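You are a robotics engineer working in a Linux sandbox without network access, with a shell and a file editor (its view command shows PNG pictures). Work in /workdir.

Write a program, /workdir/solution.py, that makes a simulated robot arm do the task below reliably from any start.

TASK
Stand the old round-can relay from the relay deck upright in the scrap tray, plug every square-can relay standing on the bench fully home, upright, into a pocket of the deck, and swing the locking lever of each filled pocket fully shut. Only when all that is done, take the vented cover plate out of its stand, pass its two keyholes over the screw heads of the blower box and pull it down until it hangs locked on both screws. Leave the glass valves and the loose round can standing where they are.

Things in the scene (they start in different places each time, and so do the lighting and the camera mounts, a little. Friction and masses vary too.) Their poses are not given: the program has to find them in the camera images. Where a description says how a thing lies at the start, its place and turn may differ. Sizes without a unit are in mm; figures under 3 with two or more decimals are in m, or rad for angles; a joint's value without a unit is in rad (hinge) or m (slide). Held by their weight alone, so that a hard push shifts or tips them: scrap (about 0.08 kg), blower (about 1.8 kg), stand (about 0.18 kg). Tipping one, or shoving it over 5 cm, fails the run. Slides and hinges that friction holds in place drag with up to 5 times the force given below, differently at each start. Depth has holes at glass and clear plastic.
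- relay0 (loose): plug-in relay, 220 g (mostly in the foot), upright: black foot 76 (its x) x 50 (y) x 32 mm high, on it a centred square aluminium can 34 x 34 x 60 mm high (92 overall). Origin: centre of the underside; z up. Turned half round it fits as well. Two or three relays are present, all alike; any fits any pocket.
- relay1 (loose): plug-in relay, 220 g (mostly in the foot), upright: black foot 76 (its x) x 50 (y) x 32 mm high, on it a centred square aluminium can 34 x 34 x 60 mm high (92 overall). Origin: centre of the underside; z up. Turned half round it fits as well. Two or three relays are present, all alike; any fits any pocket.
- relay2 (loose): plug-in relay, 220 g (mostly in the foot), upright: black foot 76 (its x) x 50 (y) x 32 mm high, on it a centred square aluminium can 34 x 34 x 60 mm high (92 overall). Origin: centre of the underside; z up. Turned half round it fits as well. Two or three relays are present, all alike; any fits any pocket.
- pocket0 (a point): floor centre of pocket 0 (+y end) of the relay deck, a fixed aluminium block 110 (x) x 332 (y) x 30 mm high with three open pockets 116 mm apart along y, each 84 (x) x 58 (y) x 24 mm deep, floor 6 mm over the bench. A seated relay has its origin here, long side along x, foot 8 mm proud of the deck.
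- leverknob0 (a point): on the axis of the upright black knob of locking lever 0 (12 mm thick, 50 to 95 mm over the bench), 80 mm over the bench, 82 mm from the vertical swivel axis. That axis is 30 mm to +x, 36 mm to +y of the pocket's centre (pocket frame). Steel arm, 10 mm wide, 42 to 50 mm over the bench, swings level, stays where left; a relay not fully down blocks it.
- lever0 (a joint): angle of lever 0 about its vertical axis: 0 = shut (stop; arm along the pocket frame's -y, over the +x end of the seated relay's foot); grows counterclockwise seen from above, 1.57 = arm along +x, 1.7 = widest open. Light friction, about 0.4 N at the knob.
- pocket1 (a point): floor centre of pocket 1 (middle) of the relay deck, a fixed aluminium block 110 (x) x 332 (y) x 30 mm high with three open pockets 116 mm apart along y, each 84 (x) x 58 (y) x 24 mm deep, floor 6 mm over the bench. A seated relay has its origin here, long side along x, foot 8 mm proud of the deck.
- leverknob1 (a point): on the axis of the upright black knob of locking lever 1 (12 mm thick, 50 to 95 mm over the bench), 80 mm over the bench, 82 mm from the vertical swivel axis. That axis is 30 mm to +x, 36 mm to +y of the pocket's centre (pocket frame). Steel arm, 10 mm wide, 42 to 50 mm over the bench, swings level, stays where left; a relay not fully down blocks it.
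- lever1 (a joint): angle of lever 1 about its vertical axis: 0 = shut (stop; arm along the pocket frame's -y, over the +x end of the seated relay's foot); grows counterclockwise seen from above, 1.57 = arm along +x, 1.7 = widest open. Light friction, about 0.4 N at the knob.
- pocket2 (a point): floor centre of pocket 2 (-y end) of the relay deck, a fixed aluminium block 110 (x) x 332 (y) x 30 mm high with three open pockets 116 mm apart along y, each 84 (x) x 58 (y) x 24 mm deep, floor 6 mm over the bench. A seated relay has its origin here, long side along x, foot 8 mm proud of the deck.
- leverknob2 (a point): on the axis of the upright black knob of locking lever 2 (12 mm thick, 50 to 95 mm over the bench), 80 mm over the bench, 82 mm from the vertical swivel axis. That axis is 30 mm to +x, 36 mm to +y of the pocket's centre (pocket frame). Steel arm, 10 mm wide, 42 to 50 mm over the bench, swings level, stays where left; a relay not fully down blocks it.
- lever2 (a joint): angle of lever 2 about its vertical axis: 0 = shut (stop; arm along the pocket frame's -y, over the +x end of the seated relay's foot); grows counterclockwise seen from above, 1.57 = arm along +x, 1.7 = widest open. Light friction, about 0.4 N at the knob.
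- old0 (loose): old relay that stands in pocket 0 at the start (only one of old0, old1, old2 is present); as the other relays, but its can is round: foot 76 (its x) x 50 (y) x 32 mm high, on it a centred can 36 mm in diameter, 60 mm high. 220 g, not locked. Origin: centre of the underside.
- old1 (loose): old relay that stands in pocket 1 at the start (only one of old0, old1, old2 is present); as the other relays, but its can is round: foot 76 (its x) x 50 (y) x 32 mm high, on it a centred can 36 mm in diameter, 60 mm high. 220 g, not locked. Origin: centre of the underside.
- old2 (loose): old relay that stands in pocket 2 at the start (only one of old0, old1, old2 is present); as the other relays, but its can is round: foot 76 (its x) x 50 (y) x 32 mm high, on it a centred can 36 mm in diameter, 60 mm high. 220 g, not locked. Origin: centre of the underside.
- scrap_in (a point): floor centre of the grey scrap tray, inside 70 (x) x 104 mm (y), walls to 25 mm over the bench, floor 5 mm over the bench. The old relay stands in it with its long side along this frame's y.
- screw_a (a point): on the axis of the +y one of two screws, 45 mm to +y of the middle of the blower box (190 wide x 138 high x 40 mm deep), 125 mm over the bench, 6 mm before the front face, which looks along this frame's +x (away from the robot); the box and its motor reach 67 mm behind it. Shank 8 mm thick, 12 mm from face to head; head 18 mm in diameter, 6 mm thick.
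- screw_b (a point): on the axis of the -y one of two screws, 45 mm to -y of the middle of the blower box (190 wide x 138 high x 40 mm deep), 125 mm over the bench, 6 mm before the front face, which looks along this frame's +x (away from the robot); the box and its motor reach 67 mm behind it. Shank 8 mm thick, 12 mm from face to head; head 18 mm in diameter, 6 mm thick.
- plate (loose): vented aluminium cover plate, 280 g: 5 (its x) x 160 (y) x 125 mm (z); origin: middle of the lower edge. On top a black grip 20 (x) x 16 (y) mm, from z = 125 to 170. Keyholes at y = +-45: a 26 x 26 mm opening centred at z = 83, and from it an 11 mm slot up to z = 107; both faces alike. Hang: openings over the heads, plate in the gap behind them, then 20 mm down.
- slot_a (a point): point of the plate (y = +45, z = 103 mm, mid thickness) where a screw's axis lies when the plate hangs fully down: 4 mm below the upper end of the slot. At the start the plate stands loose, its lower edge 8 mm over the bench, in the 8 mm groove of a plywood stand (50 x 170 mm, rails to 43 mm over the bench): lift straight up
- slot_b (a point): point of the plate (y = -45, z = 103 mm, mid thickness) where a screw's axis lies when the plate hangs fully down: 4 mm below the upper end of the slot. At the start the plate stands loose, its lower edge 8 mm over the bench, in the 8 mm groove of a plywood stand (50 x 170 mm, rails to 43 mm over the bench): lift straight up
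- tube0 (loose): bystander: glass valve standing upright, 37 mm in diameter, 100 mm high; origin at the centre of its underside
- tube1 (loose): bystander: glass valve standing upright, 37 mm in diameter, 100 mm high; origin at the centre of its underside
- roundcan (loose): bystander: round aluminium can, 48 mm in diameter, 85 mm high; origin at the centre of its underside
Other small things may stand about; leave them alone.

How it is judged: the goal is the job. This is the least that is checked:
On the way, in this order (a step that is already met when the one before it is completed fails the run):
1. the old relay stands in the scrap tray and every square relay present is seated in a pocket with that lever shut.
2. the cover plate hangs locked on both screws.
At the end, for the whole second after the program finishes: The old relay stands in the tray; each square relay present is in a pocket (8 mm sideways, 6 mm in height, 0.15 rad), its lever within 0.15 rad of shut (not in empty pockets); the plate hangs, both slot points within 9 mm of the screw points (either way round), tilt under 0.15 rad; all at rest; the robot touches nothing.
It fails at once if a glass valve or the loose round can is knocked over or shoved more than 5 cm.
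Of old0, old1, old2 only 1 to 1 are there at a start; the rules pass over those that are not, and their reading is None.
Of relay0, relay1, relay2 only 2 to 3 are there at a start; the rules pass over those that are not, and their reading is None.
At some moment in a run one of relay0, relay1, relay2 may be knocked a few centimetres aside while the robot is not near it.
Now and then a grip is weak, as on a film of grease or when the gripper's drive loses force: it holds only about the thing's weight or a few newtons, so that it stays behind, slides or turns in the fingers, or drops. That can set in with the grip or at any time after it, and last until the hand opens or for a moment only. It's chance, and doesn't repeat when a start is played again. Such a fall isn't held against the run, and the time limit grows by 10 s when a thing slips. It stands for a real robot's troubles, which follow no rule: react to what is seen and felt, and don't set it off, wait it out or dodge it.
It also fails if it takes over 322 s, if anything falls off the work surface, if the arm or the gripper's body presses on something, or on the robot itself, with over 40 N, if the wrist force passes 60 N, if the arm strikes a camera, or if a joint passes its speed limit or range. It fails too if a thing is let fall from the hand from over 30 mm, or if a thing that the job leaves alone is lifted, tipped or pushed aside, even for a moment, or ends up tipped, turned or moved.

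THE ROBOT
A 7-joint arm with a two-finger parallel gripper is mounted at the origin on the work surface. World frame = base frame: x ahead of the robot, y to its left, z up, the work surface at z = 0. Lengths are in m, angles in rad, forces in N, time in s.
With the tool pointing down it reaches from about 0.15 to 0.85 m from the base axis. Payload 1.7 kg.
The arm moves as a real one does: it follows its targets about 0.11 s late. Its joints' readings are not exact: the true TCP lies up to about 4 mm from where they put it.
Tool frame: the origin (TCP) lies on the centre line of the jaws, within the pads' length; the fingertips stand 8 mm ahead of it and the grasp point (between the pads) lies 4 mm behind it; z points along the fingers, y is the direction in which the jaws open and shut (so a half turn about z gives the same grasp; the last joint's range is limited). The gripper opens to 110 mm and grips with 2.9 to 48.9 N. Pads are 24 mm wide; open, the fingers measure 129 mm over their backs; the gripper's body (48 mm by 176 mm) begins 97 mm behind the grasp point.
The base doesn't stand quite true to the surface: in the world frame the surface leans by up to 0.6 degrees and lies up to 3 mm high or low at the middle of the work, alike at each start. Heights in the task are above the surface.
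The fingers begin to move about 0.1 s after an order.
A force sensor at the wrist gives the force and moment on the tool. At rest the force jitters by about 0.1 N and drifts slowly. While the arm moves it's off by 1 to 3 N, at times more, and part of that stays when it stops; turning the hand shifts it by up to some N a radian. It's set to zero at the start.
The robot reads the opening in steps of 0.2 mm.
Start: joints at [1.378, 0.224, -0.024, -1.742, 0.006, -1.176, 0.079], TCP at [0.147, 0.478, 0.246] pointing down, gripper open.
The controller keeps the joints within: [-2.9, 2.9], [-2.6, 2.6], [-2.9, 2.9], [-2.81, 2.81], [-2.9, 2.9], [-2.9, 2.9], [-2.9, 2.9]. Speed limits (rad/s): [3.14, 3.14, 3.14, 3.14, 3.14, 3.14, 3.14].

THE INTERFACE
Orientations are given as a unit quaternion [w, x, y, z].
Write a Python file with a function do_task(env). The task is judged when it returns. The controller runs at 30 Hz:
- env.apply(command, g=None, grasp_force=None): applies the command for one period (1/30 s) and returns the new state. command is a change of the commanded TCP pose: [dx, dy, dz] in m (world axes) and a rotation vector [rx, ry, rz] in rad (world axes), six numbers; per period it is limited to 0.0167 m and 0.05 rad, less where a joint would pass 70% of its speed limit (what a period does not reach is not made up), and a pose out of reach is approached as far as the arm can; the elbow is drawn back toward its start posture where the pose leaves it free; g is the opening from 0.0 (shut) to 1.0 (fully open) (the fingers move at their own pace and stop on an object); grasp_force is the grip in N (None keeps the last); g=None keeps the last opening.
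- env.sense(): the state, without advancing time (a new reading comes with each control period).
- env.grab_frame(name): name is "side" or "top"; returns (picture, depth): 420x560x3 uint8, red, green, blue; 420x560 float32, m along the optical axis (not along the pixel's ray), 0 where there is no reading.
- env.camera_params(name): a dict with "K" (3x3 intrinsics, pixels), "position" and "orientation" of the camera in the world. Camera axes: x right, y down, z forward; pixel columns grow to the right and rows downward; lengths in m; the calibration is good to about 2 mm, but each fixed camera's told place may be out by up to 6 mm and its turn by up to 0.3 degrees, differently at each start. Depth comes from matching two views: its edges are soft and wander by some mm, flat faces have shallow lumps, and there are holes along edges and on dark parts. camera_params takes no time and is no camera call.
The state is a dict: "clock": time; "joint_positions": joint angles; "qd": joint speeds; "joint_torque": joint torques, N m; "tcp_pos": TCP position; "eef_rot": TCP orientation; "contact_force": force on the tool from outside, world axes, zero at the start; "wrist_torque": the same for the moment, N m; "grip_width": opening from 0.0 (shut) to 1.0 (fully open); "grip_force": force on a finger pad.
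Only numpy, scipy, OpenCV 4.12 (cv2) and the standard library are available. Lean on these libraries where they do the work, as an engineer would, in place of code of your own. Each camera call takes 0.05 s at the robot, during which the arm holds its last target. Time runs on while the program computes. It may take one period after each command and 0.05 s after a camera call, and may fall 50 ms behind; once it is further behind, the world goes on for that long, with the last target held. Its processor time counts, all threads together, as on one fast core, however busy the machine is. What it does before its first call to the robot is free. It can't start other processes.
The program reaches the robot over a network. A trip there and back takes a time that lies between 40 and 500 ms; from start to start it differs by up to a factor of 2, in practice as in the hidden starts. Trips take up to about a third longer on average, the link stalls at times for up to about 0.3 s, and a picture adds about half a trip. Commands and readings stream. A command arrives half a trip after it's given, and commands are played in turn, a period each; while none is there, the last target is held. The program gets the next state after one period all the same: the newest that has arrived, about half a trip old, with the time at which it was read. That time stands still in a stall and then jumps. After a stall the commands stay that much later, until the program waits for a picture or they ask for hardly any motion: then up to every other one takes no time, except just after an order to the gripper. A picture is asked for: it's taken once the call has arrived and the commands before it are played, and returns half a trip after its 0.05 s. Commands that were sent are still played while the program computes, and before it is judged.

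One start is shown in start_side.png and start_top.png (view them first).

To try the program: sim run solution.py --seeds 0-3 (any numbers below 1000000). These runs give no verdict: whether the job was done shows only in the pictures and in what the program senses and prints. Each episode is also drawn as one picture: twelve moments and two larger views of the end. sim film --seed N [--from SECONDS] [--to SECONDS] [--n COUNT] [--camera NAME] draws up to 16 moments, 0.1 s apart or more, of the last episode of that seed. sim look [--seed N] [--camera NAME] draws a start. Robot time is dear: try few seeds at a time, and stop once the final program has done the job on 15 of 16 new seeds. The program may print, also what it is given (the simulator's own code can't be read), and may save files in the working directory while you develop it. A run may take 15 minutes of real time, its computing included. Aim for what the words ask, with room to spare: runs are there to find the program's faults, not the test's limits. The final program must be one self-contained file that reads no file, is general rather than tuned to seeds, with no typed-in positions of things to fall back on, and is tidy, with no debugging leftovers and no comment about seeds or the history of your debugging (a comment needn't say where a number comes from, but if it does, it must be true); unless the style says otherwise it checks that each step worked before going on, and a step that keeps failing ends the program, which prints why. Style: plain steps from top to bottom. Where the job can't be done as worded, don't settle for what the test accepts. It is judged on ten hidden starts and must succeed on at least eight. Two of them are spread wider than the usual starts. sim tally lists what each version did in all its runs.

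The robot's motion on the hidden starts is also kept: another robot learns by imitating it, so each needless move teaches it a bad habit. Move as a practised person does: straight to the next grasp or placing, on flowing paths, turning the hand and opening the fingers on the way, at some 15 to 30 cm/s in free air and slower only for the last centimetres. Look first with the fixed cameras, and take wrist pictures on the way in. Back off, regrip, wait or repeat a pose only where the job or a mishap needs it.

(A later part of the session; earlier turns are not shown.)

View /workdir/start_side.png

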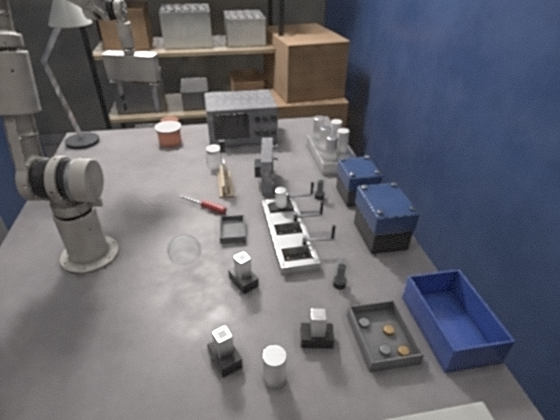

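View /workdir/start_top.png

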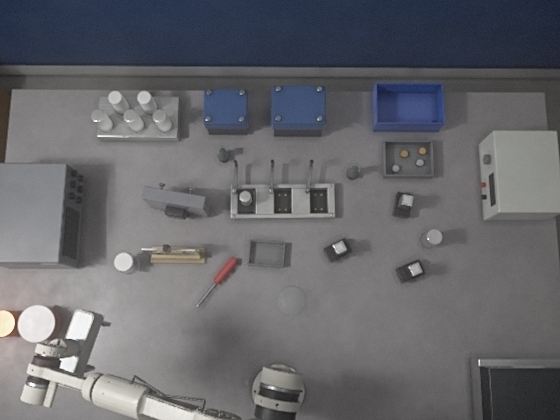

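```bash
cd /workdir; cat > p1.py <<'E'
"""Swap the relays of a relay deck, lock them, and hang the blower's cover plate.

Things are found roughly with templates and then exactly by fitting their edges in both
cameras. The hand is fitted the same way on each approach, which cancels the errors of the
camera mounts and the joint readings. Poses are in the bench frame: the world frame, levelled
so that the bench is z = 0. Shapes are written in mm, all else in m, rad, N and s.
"""
from itertools import product

import cv2
import numpy as np
from scipy import ndimage
from scipy.optimize import least_squares
from scipy.spatial.transform import Rotation, Slerp

cv2.setNumThreads(1)

MM = 0.001
X, Y, Z = np.eye(3)


class Failure(Exception):
    """A step that cannot be completed."""


def about_z(angle):
    return Rotation.from_rotvec(angle * Z)


def wrap(angle, period=2 * np.pi):
    return (angle + period / 2) % period - period / 2


def unit(v):
    return v / (np.linalg.norm(v, axis=-1, keepdims=True) + 1e-12)


def span(reach, step):
    """Evenly spaced values from -reach to reach, zero among them."""
    count = round(reach / step)
    return step * np.arange(-count, count + 1)


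# ---------------------------------------------------------------- shapes

# How a box shows: darker or brighter than its surroundings, by any contrast, as a thin
# bright line, or only by hiding what is behind it.
DARK, ANY, BRIGHT, LINE, HIDES = -1, 0, 1, 2, 3


def box(size_x, size_y, z0, z1, tone=ANY, x=0, y=0):
    return (MM * np.array([x - size_x / 2, y - size_y / 2, z0]),
            MM * np.array([x + size_x / 2, y + size_y / 2, z1]), tone)


class Shape:
    """Boxes, and points along their edges with the edge's direction and its two face normals."""

    def __init__(self, *boxes, corner=2 * MM):
        self.boxes = boxes
        rows = []
        for (low, high, tone), along, sign_a, sign_b in product(boxes, range(3), (-1, 1), (-1, 1)):
            a, b = (along + 1) % 3, (along + 2) % 3
            face_a, face_b = sign_a * np.eye(3)[a], sign_b * np.eye(3)[b]
            length = high[along] - low[along] - 2 * corner
            if length <= 0 or (low[2] == high[2] and (face_a + face_b)[2] < 0):
                continue
            count = int(np.ceil(length / (6 * MM)))
            for i in range(count):
                point = np.where(face_a + face_b > 0, high, low)
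                point[along] = low[along] + corner + length * (i + 0.5) / count
                rows.append((point, np.eye(3)[along], face_a, face_b, tone, low[2] == high[2]))
        self.point, self.along, self.face_a, self.face_b, self.tone, self.flat = map(np.array, zip(*rows))
        self.outward = self.face_a + self.face_b
        self.outward[self.flat, 2] = 0

    def visible(self, eye):
        """Which edge points show from an eye point given in the shape's frame."""
        ray = unit(eye - self.point)
        front_a, front_b = (np.sum(ray * face, 1) > 0 for face in (self.face_a, self.face_b))
        shown = np.where((self.tone == ANY) | self.flat, front_a | front_b, front_a ^ front_b)
        for low, high, _ in self.boxes:
            if high[2] > low[2]:
                hits = (np.array([low + 1e-4, high - 1e-4])[:, None] - self.point) / (ray + 1e-12)
                shown &= hits.max(0).min(1) < np.maximum(hits.min(0).max(1), 0)
        return shown & (self.tone != HIDES)


POCKET_Y = (116, 0, -116)
DECK = Shape(box(110, 332, 30, 30), *(box(84, 58, 30, 30, DARK, y=y) for y in POCKET_Y))
RELAY = Shape(box(76, 50, 0, 32, DARK), box(34, 34, 32, 92, HIDES), box(34, 34, 92, 92, BRIGHT))
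OLD_RELAY = Shape(box(76, 50, 32, 32, DARK), box(36, 36, 32, 92, HIDES))
TRAY = Shape(box(76, 110, 0, 25))
BLOWER = Shape(box(40, 190, 0, 138), box(27, 60, 40, 100, DARK, x=-33.5))
STAND = Shape(box(50, 170, 0, 8), box(24, 170, 8, 43), box(5, 160, 8, 133, HIDES), box(20, 16, 133, 178, DARK))
PLATE = Shape(box(5, 160, 0, 125), box(20, 16, 125, 170, DARK))
LEVER = Shape(box(10, 66, 50, 50, y=-43), box(11, 11, 50, 95, DARK, y=-82))
HAND = Shape(box(44, 172, 176, 176, LINE), box(48, 176, 101, 176, HIDES), corner=8 * MM)


class Thing:
    """A shape at a pose."""

    def __init__(self, shape, pos, rot):
        self.shape, self.pos, self.rot = shape, np.array(pos, float), rot

    @property
    def yaw(self):
        heading = self.rot.apply(X)
        return np.arctan2(heading[1], heading[0])

    @property
    def tilt(self):
        return np.arccos(np.clip(self.rot.apply(Z)[2], -1, 1))

    def at(self, x=0, y=0, z=0):
        """Where the point (x, y, z), in mm of the thing's frame, lies."""
        return self.pos + self.rot.apply(MM * np.array([x, y, z], float))

    def moved(self, change):
        """Shifted and turned by six numbers along and about its own axes."""
        return Thing(self.shape, self.pos + self.rot.apply(change[:3]),
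                     self.rot * Rotation.from_rotvec(change[3:]))


# ---------------------------------------------------------------- cameras and edge fitting

class Camera:
    def __init__(self, intrinsics, pos, rot):
        self.focal, self.centre = np.diag(intrinsics)[:2], intrinsics[:2, 2]
        self.intrinsics, self.pos, self.rot, self.matrix = intrinsics, pos, rot, rot.as_matrix()

    def moved(self, change):
        return Camera(self.intrinsics, self.pos + change[:3], Rotation.from_rotvec(change[3:]) * self.rot)

    def project(self, points):
        local = (points - self.pos) @ self.matrix
        return local[..., :2] / local[..., 2:] * self.focal + self.centre

    def cloud(self, depth):
        """The point seen at each pixel, NaN where there is no reading."""
        rows, cols = np.indices(depth.shape)
        rays = np.dstack([(np.dstack([cols, rows]) - self.centre) / self.focal, np.ones(depth.shape)])
        return (rays * np.where(depth > 0, depth, np.nan)[..., None]) @ self.matrix.T + self.pos


def sample(image, pixels):
    """Image values at a 2-D array of pixel positions."""
    return cv2.remap(image, pixels.astype(np.float32), None, cv2.INTER_LINEAR)


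class View:
    """A picture, or the mean of several, prepared for edge fitting."""

    def __init__(self, camera, frames):
        self.camera = camera
        self.colour = sum(picture.astype(np.float32) for picture, _ in frames) / len(frames)
        readings = sum((depth > 0).astype(np.float32) for _, depth in frames)
        self.depth = sum(depth for _, depth in frames) / np.maximum(readings, 1)
        self.nearest = cv2.erode(np.where(readings > 0, self.depth, 9), np.ones((5, 5), np.uint8))
        self.grey = cv2.cvtColor(self.colour, cv2.COLOR_RGB2GRAY)
        warmth = self.colour[..., 0] - self.colour[..., 2]
        self.slope = cv2.merge([cv2.Sobel(image, -1, *order, scale=1 / 8)
                                for image in (self.grey, warmth) for order in ((1, 0), (0, 1))])

    def edges(self, thing):
        """The thing's unhidden edge points, their outward normals in the image, and their tones."""
        shape, camera = thing.shape, self.camera
        index = np.flatnonzero(shape.visible(thing.rot.inv().apply(camera.pos - thing.pos)))
        points = thing.pos + thing.rot.apply(shape.point[index])
        pixels = camera.project(points)
        along, outward = (camera.project(points + MM * thing.rot.apply(v[index])) - pixels
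                          for v in (shape.along, shape.outward))
        normals = unit(along[:, ::-1] * [1, -1])
        normals *= np.where(np.sum(normals * outward, 1) < 0, -1, 1)[:, None]
        return points, normals.astype(np.float32), shape.tone[index]

    def in_sight(self, points, pixels):
        """False for points outside the picture or well behind something else."""
        return sample(self.nearest, pixels) > (points - self.camera.pos) @ self.camera.matrix[:, 2] - 0.09

    def contrast(self, pixels, normals, tones):
        """Edge strength of the expected kind, in grey levels a pixel; pixels is (trials, points, 2)."""
        def across(at, normal):
            slope = sample(self.slope, at)
            return (slope[..., 0] * normal[:, 0] + slope[..., 1] * normal[:, 1],
                    slope[..., 2] * normal[:, 0] + slope[..., 3] * normal[:, 1])

        grey, warmth = across(pixels, normals)
        strength = np.where(tones == ANY, np.hypot(grey, warmth), -tones.astype(np.float32) * grey)
        line = tones == LINE
        if line.any():
            rise, fall = (across(pixels[:, line] + side * normals[line], normals[line])[0] for side in (-1, 1))
            strength[:, line] = np.sqrt(np.maximum(rise, 0) * np.maximum(-fall, 0))
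        return np.maximum(strength, 0)

    def match(self, thing, reach):
        """Edge points in the thing's frame, and the pixel, normal and weight of the edge seen near each."""
        points, normals, tones = self.edges(thing)
        pixels = self.camera.project(points)
        shifts = span(reach, 0.125)
        strength = self.contrast(pixels + shifts[:, None, None] * normals, normals, tones)
        strength = ndimage.gaussian_filter1d(strength, 3, axis=0, mode="nearest")
        peak = np.zeros_like(strength)
        peak[1:-1] = strength[1:-1] * ((strength[1:-1] > strength[:-2]) & (strength[1:-1] >= strength[2:]))
        best = np.argmax(peak * np.exp(-2 * (shifts[:, None] / reach) ** 2), 0)
        weight = clearness(peak[best, np.arange(len(best))]) * self.in_sight(points[None], pixels[None])[0]
        return thing.rot.inv().apply(points - thing.pos), pixels + shifts[best, None] * normals, normals, weight


def clearness(contrast):
    return contrast / (contrast + 6)


def misfit(camera, thing, match):
    """Weighted pixel distances between a thing's edges and the edges matched to them."""
    points, pixels, normals, weight = match
    return weight * np.sum((camera.project(thing.pos + thing.rot.apply(points)) - pixels) * normals, 1)


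def scores(views, thing, shifts):
    """How clearly the thing's edges show, from 0 to 1, for each trial shift."""
    total, count = 0, 0
    for view in views:
        points, normals, tones = view.edges(thing)
        points = points + shifts[:, None]
        pixels = view.camera.project(points)
        sight = view.in_sight(points, pixels)
        total += np.sum(clearness(view.contrast(pixels, normals, tones)) * sight, 1)
        count += np.sum(0.2 + 0.8 * sight, 1)
    return total / count


def score(views, thing):
    return scores(views, thing, np.zeros((1, 3)))[0]


def search(views, thing, reach, turn=0.0, turn_step=0.08, step=3 * MM):
    """The best pose on a grid of shifts (reach along each of its axes) and turns about the vertical."""
    shifts = thing.rot.apply(list(product(*(span(r * MM, step) for r in reach))))
    trials = [Thing(thing.shape, thing.pos, about_z(angle) * thing.rot) for angle in span(turn, turn_step)]
    table = np.array([scores(views, trial, shifts) for trial in trials])
    i, j = np.unravel_index(np.argmax(table), table.shape)
    return Thing(thing.shape, thing.pos + shifts[j], trials[i].rot)


ON_BENCH, SHIFTING, FREE = [0, 1, 5], [0, 1, 2], [0, 1, 2, 3, 4, 5]
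POSE_SCALE = np.array([0.01, 0.01, 0.01, 0.15, 0.15, 0.15])
PIXEL_NOISE = 0.3


def robust(residuals):
    """Residuals reshaped so that their squares make a Cauchy loss."""
    return np.sign(residuals) * np.sqrt(np.log1p((residuals / PIXEL_NOISE) ** 2))


def refine(views, thing, freedoms):
    """The nearby pose, changed only in the given freedoms, whose edges fit the pictures best."""
    basis = np.diag(POSE_SCALE)[freedoms]
    for reach in (3, 2, 2):
        matches = [view.match(thing, reach) for view in views]

        def residuals(x):
            trial = thing.moved(x @ basis)
            return np.concatenate([x] + [robust(misfit(v.camera, trial, m)) for v, m in zip(views, matches)])

        thing = thing.moved(least_squares(residuals, np.zeros(len(basis)), ftol=1e-3).x @ basis)
    return thing


def bench_plane(view):
    """Slopes along x and y and height of the bench in the view's depth picture."""
    points = view.camera.cloud(view.depth)[::3, ::3].reshape(-1, 3)
    points = points[np.all(np.abs(points - [0.4, 0, 0]) < [0.3, 0.55, 0.03], 1)]
    terms = np.c_[points[:, :2], np.ones(len(points))]
    return least_squares(lambda plane: terms @ plane - points[:, 2], [0, 0, np.median(points[:, 2])],
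                         loss="cauchy", f_scale=3 * MM).x


BENCH_CORNERS = np.array([[x, y, 1] for x in (0.2, 0.6) for y in (-0.4, 0.4)])


def level_cameras(views):
    """Put the cameras in the bench frame. Returns that frame's turn and origin in the world."""
    def frame(plane):
        return Rotation.from_rotvec([plane[1], -plane[0], 0]), plane[2] * Z

    planes = [bench_plane(view) for view in views]
    lean, origin = frame(np.mean(planes, 0))
    for view, plane in zip(views, planes):
        camera, (own_lean, own_origin) = view.camera, frame(plane)
        pos = lean.inv().apply(camera.pos - origin)
        pos[2] = own_lean.inv().apply(camera.pos - own_origin)[2]
        view.camera = Camera(camera.intrinsics, pos, own_lean.inv() * camera.rot)
    return lean, origin


def align_cameras(views, things):
    """Correct the cameras so that both see the things at the same poses."""
    camera_scale = np.array([0.004, 0.004, 0.003, 0.002, 0.002, 0.003])
    basis = np.diag(POSE_SCALE)[ON_BENCH]
    told = [view.camera for view in views]

    def unpack(x):
        return ([c.moved(d * camera_scale) for c, d in zip(told, x[:12].reshape(2, 6))],
                [t.moved(d @ basis) for t, d in zip(things, x[12:].reshape(-1, 3))])

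    def residuals(x):
        cameras, trials = unpack(x)
        return np.concatenate([x] + [loss(misfit(c, t, m)) for (c, t), m in zip(product(cameras, trials), matches)])

    top, side = views
    shifts = np.array(list(product(span(0.024, 0.002), span(0.024, 0.002), [0])))
    shift = shifts[np.argmax(sum(scores([side], thing, shifts) for thing in things))]
    matches = [top.match(t, 2) for t in things] + [side.match(Thing(t.shape, t.pos + shift, t.rot), 3) for t in things]
    x = np.zeros(12 + 3 * len(things))
    for loss in (np.asarray, robust, robust):
        x = least_squares(residuals, x, ftol=3e-3).x
        (top.camera, side.camera), trials = unpack(x)
        matches = [view.match(trial, 2) for view, trial in product(views, trials)]
    return x


# ---------------------------------------------------------------- finding the things

CELL = 4 * MM
GRID = np.stack(np.meshgrid(np.arange(0.12, 0.82, CELL), np.arange(-0.68, 0.72, CELL), [0], indexing="ij"), -1)[:, :, 0]


def plan(view, image, height):
    """The image resampled on a level grid at a height in mm."""
    return sample(image.astype(np.float32), view.camera.project(GRID + height * MM * Z))


def heights(view):
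    """Height over the bench in mm at each pixel, holes filled from the nearest reading."""
    nearest = ndimage.distance_transform_edt(view.depth == 0, return_distances=False, return_indices=True)
    return view.camera.cloud(view.depth)[..., 2][tuple(nearest)] / MM


def candidates(shape, layers, yaws, count):
    """The best places for a template. A layer is a plan and rectangles (size x, size y, y, weight)."""
    x, y = np.meshgrid(span(180, CELL / MM), span(180, CELL / MM), indexing="ij")
    response = np.zeros((len(yaws),) + GRID.shape[:2], np.float32)
    for (i, yaw), (image, rectangles) in product(enumerate(yaws), layers):
        u, v = x * np.cos(yaw) + y * np.sin(yaw), y * np.cos(yaw) - x * np.sin(yaw)
        masks = [(np.abs(u) <= sx / 2) & (np.abs(v - at) <= sy / 2) for sx, sy, at, _ in rectangles]
        kernel = sum(rectangle[3] * mask / mask.sum() for rectangle, mask in zip(rectangles, masks))
        response[i] += cv2.filter2D(image, -1, kernel[ndimage.find_objects(np.any(masks, 0).astype(int))[0]])
    best = response.max(0)
    peaks = sorted(map(tuple, np.argwhere(best == ndimage.maximum_filter(best, 15))), key=lambda cell: -best[cell])
    return [Thing(shape, GRID[cell], about_z(yaws[np.argmax(response[:, cell[0], cell[1]])])) for cell in peaks[:count]]


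def settle_on(views, guesses, name, least):
    """The best fitting of several rough poses of a thing on the bench."""
    fits = [search(views, guess, (9, 9, 0), 0.1, 0.05) for guess in guesses]
    best = refine(views, max(fits, key=lambda fit: score(views, fit)), ON_BENCH)
    if score(views, best) < least:
        raise Failure(f"cannot find the {name}")
    return best


def near(values, wanted, tolerance):
    return np.exp(-((values - wanted) / tolerance) ** 2)


def find_deck(top, height):
    pockets = [(100, 320, 0, 1)] + [(80, 54, y, -1 / 3) for y in POCKET_Y]
    layers = [(plan(top, np.log(top.grey + 10), 30), pockets),
              (plan(top, near(height, 26, 14), 30), [(110, 332, 0, 1)])]
    return settle_on([top], candidates(DECK, layers, span(1.0, 0.1), 1), "relay deck", 0.4)


def find_blower(top, height):
    layers = [(plan(top, near(height, 138, 20), 138), [(40, 190, 0, 1), (90, 230, 0, -1)])]
    return settle_on([top], candidates(BLOWER, layers, span(1.4, 0.14), 1), "blower box", 0.3)


def find_stand(top):
    red, green, blue = cv2.split(top.colour)
    wood = np.clip(np.minimum(2 * (red - green), green - blue) / (top.grey + 10) / 0.15, 0, 1)
    layers = [(plan(top, wood, 15), [(50, 170, 0, 1), (90, 210, 0, -1)])]
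    return settle_on([top], candidates(STAND, layers, span(1.54, 0.14), 1), "plate's stand", 0.3)


def find_tray(views):
    layers = []
    for view in views:
        height = heights(view)
        edginess = clearness(np.hypot(view.slope[..., 0], view.slope[..., 1]))
        layers += [(plan(view, edginess * (height < 40), 25), [(84, 118, 0, 2), (60, 94, 0, -1.14), (40, 60, 0, -0.8)]),
                   (plan(view, near(height, 18, 12), 25), [(84, 118, 0, 1.2), (60, 94, 0, -0.68), (40, 60, 0, -0.4)])]
    return settle_on(views, candidates(TRAY, layers, span(1.5, 0.19), 1), "scrap tray", 0.3)


def foot_shade(view, relay):
    """Brightness of the top of a relay's foot as a share of that of the bench around it."""
    def brightness(points):
        return np.median(sample(view.grey, view.camera.project(np.array([points]))))

    return (brightness([relay.at(x, y, 32) for x in (-32, -26, 26, 32) for y in (-20, -10, 0, 10, 20)])
            / (1 + brightness([relay.at(70 * np.cos(a), 70 * np.sin(a)) for a in span(3, 0.3)])))


def find_relays(top, height, deck):
    """The square relays that stand on the bench."""
    layers = [(plan(top, near(height, 85, 25), 92), [(28, 28, 0, 1), (90, 90, 0, -1)]),
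              (plan(top, np.log(cv2.erode(top.grey, np.ones((3, 3))) + 10), 32), [(76, 50, 0, -0.5), (130, 104, 0, 0.5)])]
    relays = []
    for guess in candidates(RELAY, layers, span(1.4, 0.35), 7):
        if np.all(np.abs(deck.rot.inv().apply(guess.pos - deck.pos)[:2]) < [0.06, 0.17]):
            continue
        relay = refine([top], search([top], guess, (9, 9, 0), 1.5, 0.15), ON_BENCH)
        print('   cand',relay.pos.round(3),round(score([top], relay),2),round(foot_shade(top, relay),2))#DBG
        if score([top], relay) > 0.5 and foot_shade(top, relay) < 0.65:
            relays.append(relay)
    return relays
E
cat > dbg.py <<'E'
import numpy as np,cv2
def crop(view,things,half=42,z=4,c=None):
    if c is None:
        P=view.edges(things[0])[0]; px=view.camera.project(P); c=(px.min(0)+px.max(0))/2
    c=np.round(c); o=c-half
    M=np.array([[1/z,0,o[0]],[0,1/z,o[1]]])
    im=cv2.warpAffine(np.clip(view.colour[...,::-1]*1.2,0,255).astype(np.uint8),M,(int(2*half*z),)*2,flags=cv2.INTER_CUBIC|cv2.WARP_INVERSE_MAP)
    for t in things:
        P=view.edges(t)[0];px=view.camera.project(P);s=view.in_sight(P[None],px[None])[0]
        for p,k in zip((px-o)*z,s): cv2.circle(im,tuple(int(round(v)) for v in p),1,(0,255,0) if k else (0,0,255),-1)
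    return im
def sheet(ims,n,f='o.png'):
    ims=[cv2.resize(i,ims[0].shape[:2]) for i in ims]; ims+= [ims[0]*0]*(-len(ims)%n)
    cv2.imwrite(f,np.vstack([np.hstack(ims[i:i+n]) for i in range(0,len(ims),n)]))
E
cat > t1.py <<'E'
from p1 import *
import pickle,time,dbg
np.set_printoptions(suppress=True,precision=3,linewidth=150)
out=[]
for s in range(12):
    d=pickle.load(open(f'data/s{s}.pkl','rb'));t0=time.process_time()
    views=[View(Camera(d[n+'_p']['K'],d[n+'_p']['position'],Rotation.from_quat(d[n+'_p']['orientation'],scalar_first=True)),d[n][:2]) for n in('top','side')]
    lean,o=level_cameras(views);top=views[0];h=heights(top)
    deck=find_deck(top,h);T=[deck,find_blower(top,h),find_stand(top)]+find_relays(top,h,deck);t1=time.process_time()
    x=align_cameras(views,T);t2=time.process_time()
    T=[refine(views,t,ON_BENCH) for t in T];T.insert(3,find_tray(views))
    print(s,lean.as_rotvec(),o[2].round(4),x[:12].round(1),np.array([t1-t0,t2-t1,time.process_time()-t2]))
    for t in T: print('    ',t.pos[:2],round(t.yaw,2),np.array([score([v],t) for v in views]),[((refine([v],t,ON_BENCH).pos-t.pos)[:2]*1e3).round(1) for v in views])
    out.append((views,T,lean,o))
pickle.dump(out,open('data/fits.pkl','wb'))
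dbg.sheet([dbg.crop(v,[t],*( (60,2.6) if i==0 else (39,4) if i<3 else (26,6))) for views,T,_,_ in (out[0],out[7],out[8]) for v in views for i,t in enumerate(T[:5])],5)
E
OMP_NUM_THREADS=1 python3 t1.py
```

View /workdir/o.png

```text
   cand [ 0.42  -0.143  0.   ] 0.73 0.43
   cand [ 0.579 -0.351  0.   ] 0.78 0.45
   cand [ 0.467 -0.47   0.   ] 0.35 0.92
   cand [0.347 0.437 0.   ] 0.4 0.72
   cand [0.489 0.405 0.   ] 0.36 0.52
   cand [0.816 0.458 0.   ] 0.36 1.11
0 [0.008 0.008 0.   ] 0.0082 [ 0.1 -0.6  4.   1.1 -0.   0.5 -0.5  0.1 -0.1  0.4 -0.1 -0.3] [0.492 0.149 0.267]
     [ 0.572 -0.017] -0.12 [0.855 0.785] [array([ 0.1, -0. ]), array([-0.2, -0.1])]
     [0.52  0.429] 0.15 [0.582 0.648] [array([-0.2,  0. ]), array([ 0.2, -1. ])]
     [0.455 0.349] 0.25 [0.6   0.637] [array([0.4, 0.1]), array([-0.3, -0.3])]
     [0.479 0.324] 0.25 [0.537 0.57 ] [array([ 0.8, -2.1]), array([ 1.4, -5.1])]
     [ 0.422 -0.142] -1.4 [0.737 0.819] [array([ 0.2, -0.4]), array([-0.3,  1.6])]
     [ 0.582 -0.351] 0.65 [0.782 0.749] [array([-0.5,  0.3]), array([2. , 0.7])]
   cand [ 0.383 -0.184  0.   ] 0.73 0.53
   cand [ 0.467 -0.309  0.   ] 0.76 0.55
   cand [ 0.497 -0.433  0.   ] 0.68 0.61
   cand [0.433 0.423 0.   ] 0.3 0.6
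   cand [ 0.408 -0.566  0.   ] 0.35 0.89
   cand [0.352 0.459 0.   ] 0.22 0.99
1 [0.008 0.006 0.   ] -0.0001 [ 0.9  0.   3.  -0.3  0.7  0.1 -1.5  0.2  2.9 -1.4 -0.4  0.9] [0.473 0.181 0.27 ]
     [0.547 0.1  ] 0.11 [0.848 0.65 ] [array([0.1, 0. ]), array([-0.2, -1.2])]
     [0.466 0.435] 0.41 [0.552 0.647] [array([-0.3, -0.2]), array([0.3, 0.8])]
     [0.391 0.253] 0.44 [0.68  0.654] [array([0.2, 0.2]), array([ 0.2, -1.4])]
     [0.556 0.033] -1.47 [0.636 0.541] [array([0.4, 0.3]), array([-0.5, -4. ])]
     [ 0.384 -0.185] -1.3 [0.723 0.754] [array([ 0.6, -0.5]), array([-0.5,  1.1])]
     [ 0.471 -0.312] 1.2 [0.755 0.689] [array([-1.2,  0.1]), array([1.1, 1. ])]
     [ 0.5   -0.437] -1.21 [0.676 0.756] [array([-0.6,  0.5]), array([ 0.3, -0.2])]
   cand [ 0.602 -0.265  0.   ] 0.71 0.47
   cand [ 0.513 -0.288  0.   ] 0.76 0.48
   cand [0.486 0.398 0.   ] 0.39 0.43
   cand [ 0.486 -0.49   0.   ] 0.32 0.87
   cand [0.311 0.392 0.   ] 0.39 0.78
   cand [0.826 0.557 0.   ] 0.42 0.77
2 [0.007 0.001 0.   ] 0.0064 [-0.5  0.1  3.   0.3 -0.9  0.9 -0.1 -0.6  1.1 -0.5  1.1 -1. ] [0.459 0.145 0.254]
     [0.565 0.084] -0.09 [0.839 0.655] [array([ 0.1, -0.2]), array([-2.8,  5.1])]
     [0.522 0.419] 0.11 [0.594 0.656] [array([0.1, 0. ]), array([-0.2,  2.1])]
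     [0.401 0.318] -0.37 [0.697 0.706] [array([-0.1,  0. ]), array([0.6, 0.4])]
     [0.214 0.722] -0.12 [0.355 0.574] [array([3.4, 0.2]), array([  2.8, -10.2])]
     [ 0.607 -0.264] -1.28 [0.709 0.8  ] [array([-0.2,  0.4]), array([-0.1, -0.8])]
     [ 0.516 -0.287] -0.76 [0.761 0.769] [array([ 0.1, -0.1]), array([-0.3,  0.4])]
   cand [ 0.402 -0.236  0.   ] 0.76 0.44
   cand [ 0.531 -0.367  0.   ] 0.78 0.45
   cand [0.816 0.123 0.   ] 0.27 0.55
   cand [0.513 0.32  0.   ] 0.37 0.74
   cand [0.818 0.188 0.   ] 0.38 0.51
   cand [ 0.48  -0.515  0.   ] 0.32 0.91
3 [0.002 0.004 0.   ] 0.0096 [-0.6  0.2  4.6  1.4 -1.4  0.4 -0.4 -1.5  1.3  0.1  0.9 -0.2] [0.459 0.154 0.267]
     [ 0.535 -0.11 ] 0.02 [0.825 0.83 ] [array([-0. ,  0.1]), array([-0.2, -0.7])]
     [0.566 0.326] -0.09 [0.581 0.647] [array([0.4, 0.2]), array([-0.1,  0.3])]
     [0.459 0.359] -0.07 [0.54  0.525] [array([-0. ,  1.1]), array([ 0.1, -0.4])]
     [ 0.539 -0.177] -1.58 [0.694 0.638] [array([-1.3,  0.3]), array([ 0.3, -1.5])]
     [ 0.407 -0.23 ] -0.56 [0.757 0.787] [array([-0.3, -0.8]), array([-0.2,  0.8])]
     [ 0.537 -0.363] -0.68 [0.778 0.818] [array([-0.1, -0. ]), array([0.1, 0.1])]
   cand [ 0.533 -0.383  0.   ] 0.77 0.51
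   cand [ 0.379 -0.32   0.   ] 0.8 0.48
   cand [ 0.397 -0.139  0.   ] 0.76 0.47
   cand [ 0.516 -0.506  0.   ] 0.36 0.86
   cand [0.522 0.244 0.   ] 0.45 0.49
   cand [0.817 0.126 0.   ] 0.27 0.86
4 [0.006 0.005 0.   ] 0.0022 [ 0.5 -0.4  2.2 -0.2  0.4  1.5 -0.9  0.7  2.   0.3  2.1 -1. ] [0.467 0.179 0.269]
     [ 0.565 -0.115] -0.1 [0.889 0.663] [array([-0.2, -0. ]), array([0.2, 0.3])]
     [0.569 0.248] 0.18 [0.513 0.504] [array([0.1, 0.1]), array([ 0.1, -1.1])]
     [0.457 0.275] 0.06 [0.588 0.585] [array([0.3, 0.1]), array([-0.1, -2.2])]
     [0.579 0.01 ] 1.47 [0.697 0.466] [array([ 0.6, -0.1]), array([-1.1, -6.9])]
     [ 0.536 -0.385] 2.09 [0.713 0.731] [array([ 0.4, -0.3]), array([-1.2, -0. ])]
     [ 0.382 -0.323] -1.29 [0.783 0.605] [array([ 0.2, -0.2]), array([-0.8,  1.1])]
     [ 0.399 -0.141] 1.2 [0.733 0.668] [array([0.4, 0. ]), array([-1. , -1.1])]
   cand [ 0.586 -0.316  0.   ] 0.65 0.47
   cand [ 0.391 -0.147  0.   ] 0.72 0.44
   cand [0.466 0.374 0.   ] 0.36 0.47
   cand [ 0.512 -0.469  0.   ] 0.34 0.9
   cand [0.821 0.205 0.   ] 0.27 0.76
   cand [0.33  0.418 0.   ] 0.44 0.77
5 [0.007 0.004 0.   ] 0.0037 [-0.6 -0.4  0.4  0.2 -2.1  1.3 -0.7  0.3  2.9 -1.8 -0.4 -1. ] [0.47  0.153 0.273]
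     [0.547 0.039] 0.09 [0.825 0.8  ] [array([ 0.2, -0. ]), array([-0.2, -0. ])]
     [0.487 0.397] 0.55 [0.512 0.607] [array([ 0.6, -0.2]), array([-0.8,  0.9])]
     [0.424 0.229] -0.08 [0.653 0.548] [array([-0.7,  0.1]), array([ 1. , -2.2])]
     [0.537 0.165] -1.48 [0.697 0.583] [array([-0.1, -0.3]), array([-0.2,  7.3])]
     [ 0.581 -0.319] 1.78 [0.387 0.311] [array([-0.9,  0.1]), array([ 1.4, -0.1])]
     [ 0.397 -0.147] 1.38 [0.724 0.753] [array([ 0.1, -0.2]), array([0.4, 3.4])]
   cand [ 0.477 -0.221  0.   ] 0.78 0.6
   cand [0.496 0.361 0.   ] 0.25 0.67
   cand [ 0.607 -0.276  0.   ] 0.75 0.6
   cand [ 0.538 -0.452  0.   ] 0.36 0.89
   cand [ 0.399 -0.345  0.   ] 0.67 0.58
   cand [ 0.825 -0.003  0.   ] 0.29 0.81
6 [0.003 0.002 0.   ] 0.0043 [ 0.4  0.2  3.7  0.7  0.8 -0.5 -0.5 -0.8  1.7 -1.1  0.9  0.9] [0.479 0.18  0.272]
     [0.544 0.018] -0.03 [0.831 0.48 ] [array([-0.1,  0. ]), array([ 0.3, -0.2])]
     [0.533 0.354] -0.19 [0.47  0.476] [array([0.2, 0.5]), array([-0.4, -0.9])]
     [0.404 0.265] 0.27 [0.533 0.487] [array([ 0.2, -0.5]), array([-1.4,  3.2])]
     [0.824 0.397] 0.02 [0.491 0.277] [array([-0.1,  0.1]), array([-0.1, 14.7])]
     [ 0.477 -0.22 ] -0.36 [0.775 0.613] [array([-0.3,  0. ]), array([0.7, 0.5])]
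     [ 0.608 -0.275] -0.37 [0.76 0.61] [array([-0.2,  0. ]), array([-0.1, -0.4])]
     [ 0.397 -0.343] 1.41 [0.669 0.573] [array([ 0.9, -0.4]), array([-0.6,  0.3])]
   cand [ 0.365 -0.237  0.   ] 0.71 0.44
   cand [ 0.544 -0.388  0.   ] 0.77 0.48
   cand [ 0.346 -0.421  0.   ] 0.71 0.48
   cand [0.523 0.324 0.   ] 0.33 0.6
   cand [ 0.509 -0.48   0.   ] 0.29 0.94
   cand [0.305 0.478 0.   ] 0.25 0.9
7 [0.005 0.005 0.   ] 0.0047 [-0.1  0.2  2.6  0.6 -0.3  0.5 -0.3 -1.   1.9 -0.6 -0.4 -0.4] [0.48  0.154 0.276]
     [ 0.504 -0.108] 0.1 [0.864 0.718] [array([-0., -0.]), array([-0. ,  0.1])]
     [0.54  0.319] -0.43 [0.57  0.576] [array([0.2, 0.3]), array([0.1, 0. ])]
     [0.412 0.393] 0.04 [0.6   0.516] [array([0.1, 0.1]), array([-0.1, -2.4])]
     [ 0.512 -0.176] -1.47 [0.756 0.538] [array([-0.2,  0.1]), array([1.7, 3.5])]
     [ 0.367 -0.234] -0.1 [0.72  0.693] [array([-0.2, -0.3]), array([0.1, 1.3])]
     [ 0.547 -0.386] -0.9 [0.771 0.766] [array([-0.2,  0.2]), array([ 0.5, -0.6])]
     [ 0.348 -0.42 ] -0.81 [0.712 0.753] [array([ 0.2, -0.1]), array([-0.2,  0.2])]
   cand [ 0.414 -0.306  0.   ] 0.78 0.42
   cand [ 0.44  -0.067  0.   ] 0.8 0.45
   cand [0.514 0.364 0.   ] 0.31 0.73
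   cand [ 0.529 -0.513  0.   ] 0.35 0.86
   cand [0.828 0.141 0.   ] 0.27 0.73
   cand [0.821 0.213 0.   ] 0.28 0.92
8 [0.005 0.007 0.   ] 0.0056 [-0.3  0.9  2.8  0.2 -0.8  0.3 -0.3 -1.7  1.7  0.9  0.4 -0. ] [0.479 0.16  0.29 ]
     [0.601 0.03 ] 0.07 [0.888 0.682] [array([-0. ,  0.1]), array([ 0.1, -0.6])]
     [ 0.82  -0.076] 0.15 [0.284 0.257] [array([ 3.5, -0.7]), array([-0.8,  0.8])]
     [0.342 0.328] 0.49 [0.589 0.54 ] [array([0.5, 0.1]), array([-0.4, -0.9])]
     [0.827 0.387] 0.01 [0.527 0.384] [array([0. , 0.9]), array([ 0.3, -4. ])]
     [ 0.417 -0.303] 0.57 [0.779 0.776] [array([ 0.1, -0.3]), array([-0.1,  0.3])]
     [ 0.442 -0.063] 1.26 [0.802 0.719] [array([ 0.2, -0.1]), array([-0.9,  0.3])]
   cand [ 0.594 -0.343  0.   ] 0.73 0.52
   cand [ 0.466 -0.386  0.   ] 0.77 0.51
   cand [ 0.54  -0.476  0.   ] 0.36 0.92
   cand [ 0.389 -0.245  0.   ] 0.79 0.46
   cand [0.332 0.473 0.   ] 0.39 0.84
   cand [0.82  0.449 0.   ] 0.35 1.02
9 [0.007 0.006 0.   ] 0.0112 [-1.4 -0.3  5.  -0.3 -1.4  1.3  0.8  0.7  3.5 -2.9 -1.8 -1.9] [0.54  0.205 0.314]
     [ 0.581 -0.036] 0.07 [0.816 0.774] [array([0.2, 0.1]), array([-0.5, -0.2])]
     [0.549 0.406] 0.47 [0.567 0.607] [array([ 0.4, -0.8]), array([-0.1,  0.2])]
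     [0.502 0.326] 0.42 [0.677 0.711] [array([-0.6, -0.1]), array([ 1.1, -1.3])]
     [ 0.608 -0.36 ] 0.72 [0.399 0.418] [array([-0.1, -0.9]), array([0.4, 0.5])]
     [ 0.599 -0.348] 2.31 [0.725 0.738] [array([-1. ,  0.6]), array([1.3, 0.1])]
     [ 0.469 -0.39 ] 0.43 [0.774 0.785] [array([-0.3,  0. ]), array([ 0.2, -0. ])]
     [ 0.391 -0.249] -0.98 [0.788 0.781] [array([-0.1, -0.1]), array([-0.1,  1. ])]
   cand [ 0.36  -0.237  0.   ] 0.75 0.51
   cand [ 0.58  -0.329  0.   ] 0.75 0.54
   cand [ 0.467 -0.322  0.   ] 0.75 0.53
   cand [ 0.515 -0.437  0.   ] 0.35 0.91
   cand [0.466 0.305 0.   ] 0.3 0.81
   cand [0.369 0.425 0.   ] 0.25 1.0
10 [0.009 0.004 0.   ] 0.0105 [ 0.3  0.   4.1  0.6 -0.3  1.3 -1.6 -0.8  2.4  0.4  1.8 -0.3] [0.561 0.257 0.312]
     [0.58  0.005] -0.07 [0.829 0.628] [array([0., 0.]), array([-0.1, -0.5])]
     [0.483 0.316] 0.22 [0.535 0.561] [array([0.1, 0.1]), array([-0.2, -0.2])]
     [0.381 0.255] 0.17 [0.517 0.51 ] [array([2.6, 0.2]), array([4.5, 0.2])]
     [0.59  0.131] 1.48 [0.716 0.426] [array([ 0. , -0.4]), array([0.8, 5.7])]
     [ 0.364 -0.235] -1.43 [0.745 0.693] [array([ 0.4, -0.5]), array([-0.3,  1.2])]
     [ 0.587 -0.327] -0.71 [0.751 0.686] [array([-0.3,  0.1]), array([ 1.6, -0.1])]
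     [ 0.473 -0.321] 0.92 [0.767 0.64 ] [array([-0.4,  0.3]), array([0.3, 0.1])]
   cand [ 0.475 -0.419  0.   ] 0.71 0.38
   cand [ 0.416 -0.039  0.   ] 0.79 0.43
   cand [0.533 0.341 0.   ] 0.25 0.71
   cand [0.814 0.133 0.   ] 0.27 1.04
   cand [ 0.492 -0.506  0.   ] 0.37 0.83
   cand [0.338 0.447 0.   ] 0.26 1.05
11 [0.006 0.008 0.   ] 0.0071 [ 0.3  0.5  2.7 -0.7  0.1  0.6 -0.7 -0.5  2.3 -0.6  1.5  0. ] [0.538 0.177 0.309]
     [ 0.566 -0.002] -0.11 [0.857 0.585] [array([-0., -0.]), array([0. , 0.1])]
     [ 0.817 -0.057] 0.15 [0.334 0.311] [array([0.9, 0.1]), array([ 0.7, -0.1])]
     [0.417 0.288] 0.17 [0.616 0.567] [array([-0. , -0.1]), array([-0.2,  3.6])]
     [0.813 0.387] 0.02 [0.426 0.404] [array([0.8, 0. ]), array([-2.9,  2.8])]
     [ 0.478 -0.421] 0.83 [0.708 0.595] [array([-0. ,  0.1]), array([-0.3,  0.1])]
     [ 0.417 -0.039] -0.76 [0.769 0.786] [array([ 0.8, -0.3]), array([-1.1,  0.1])]
```

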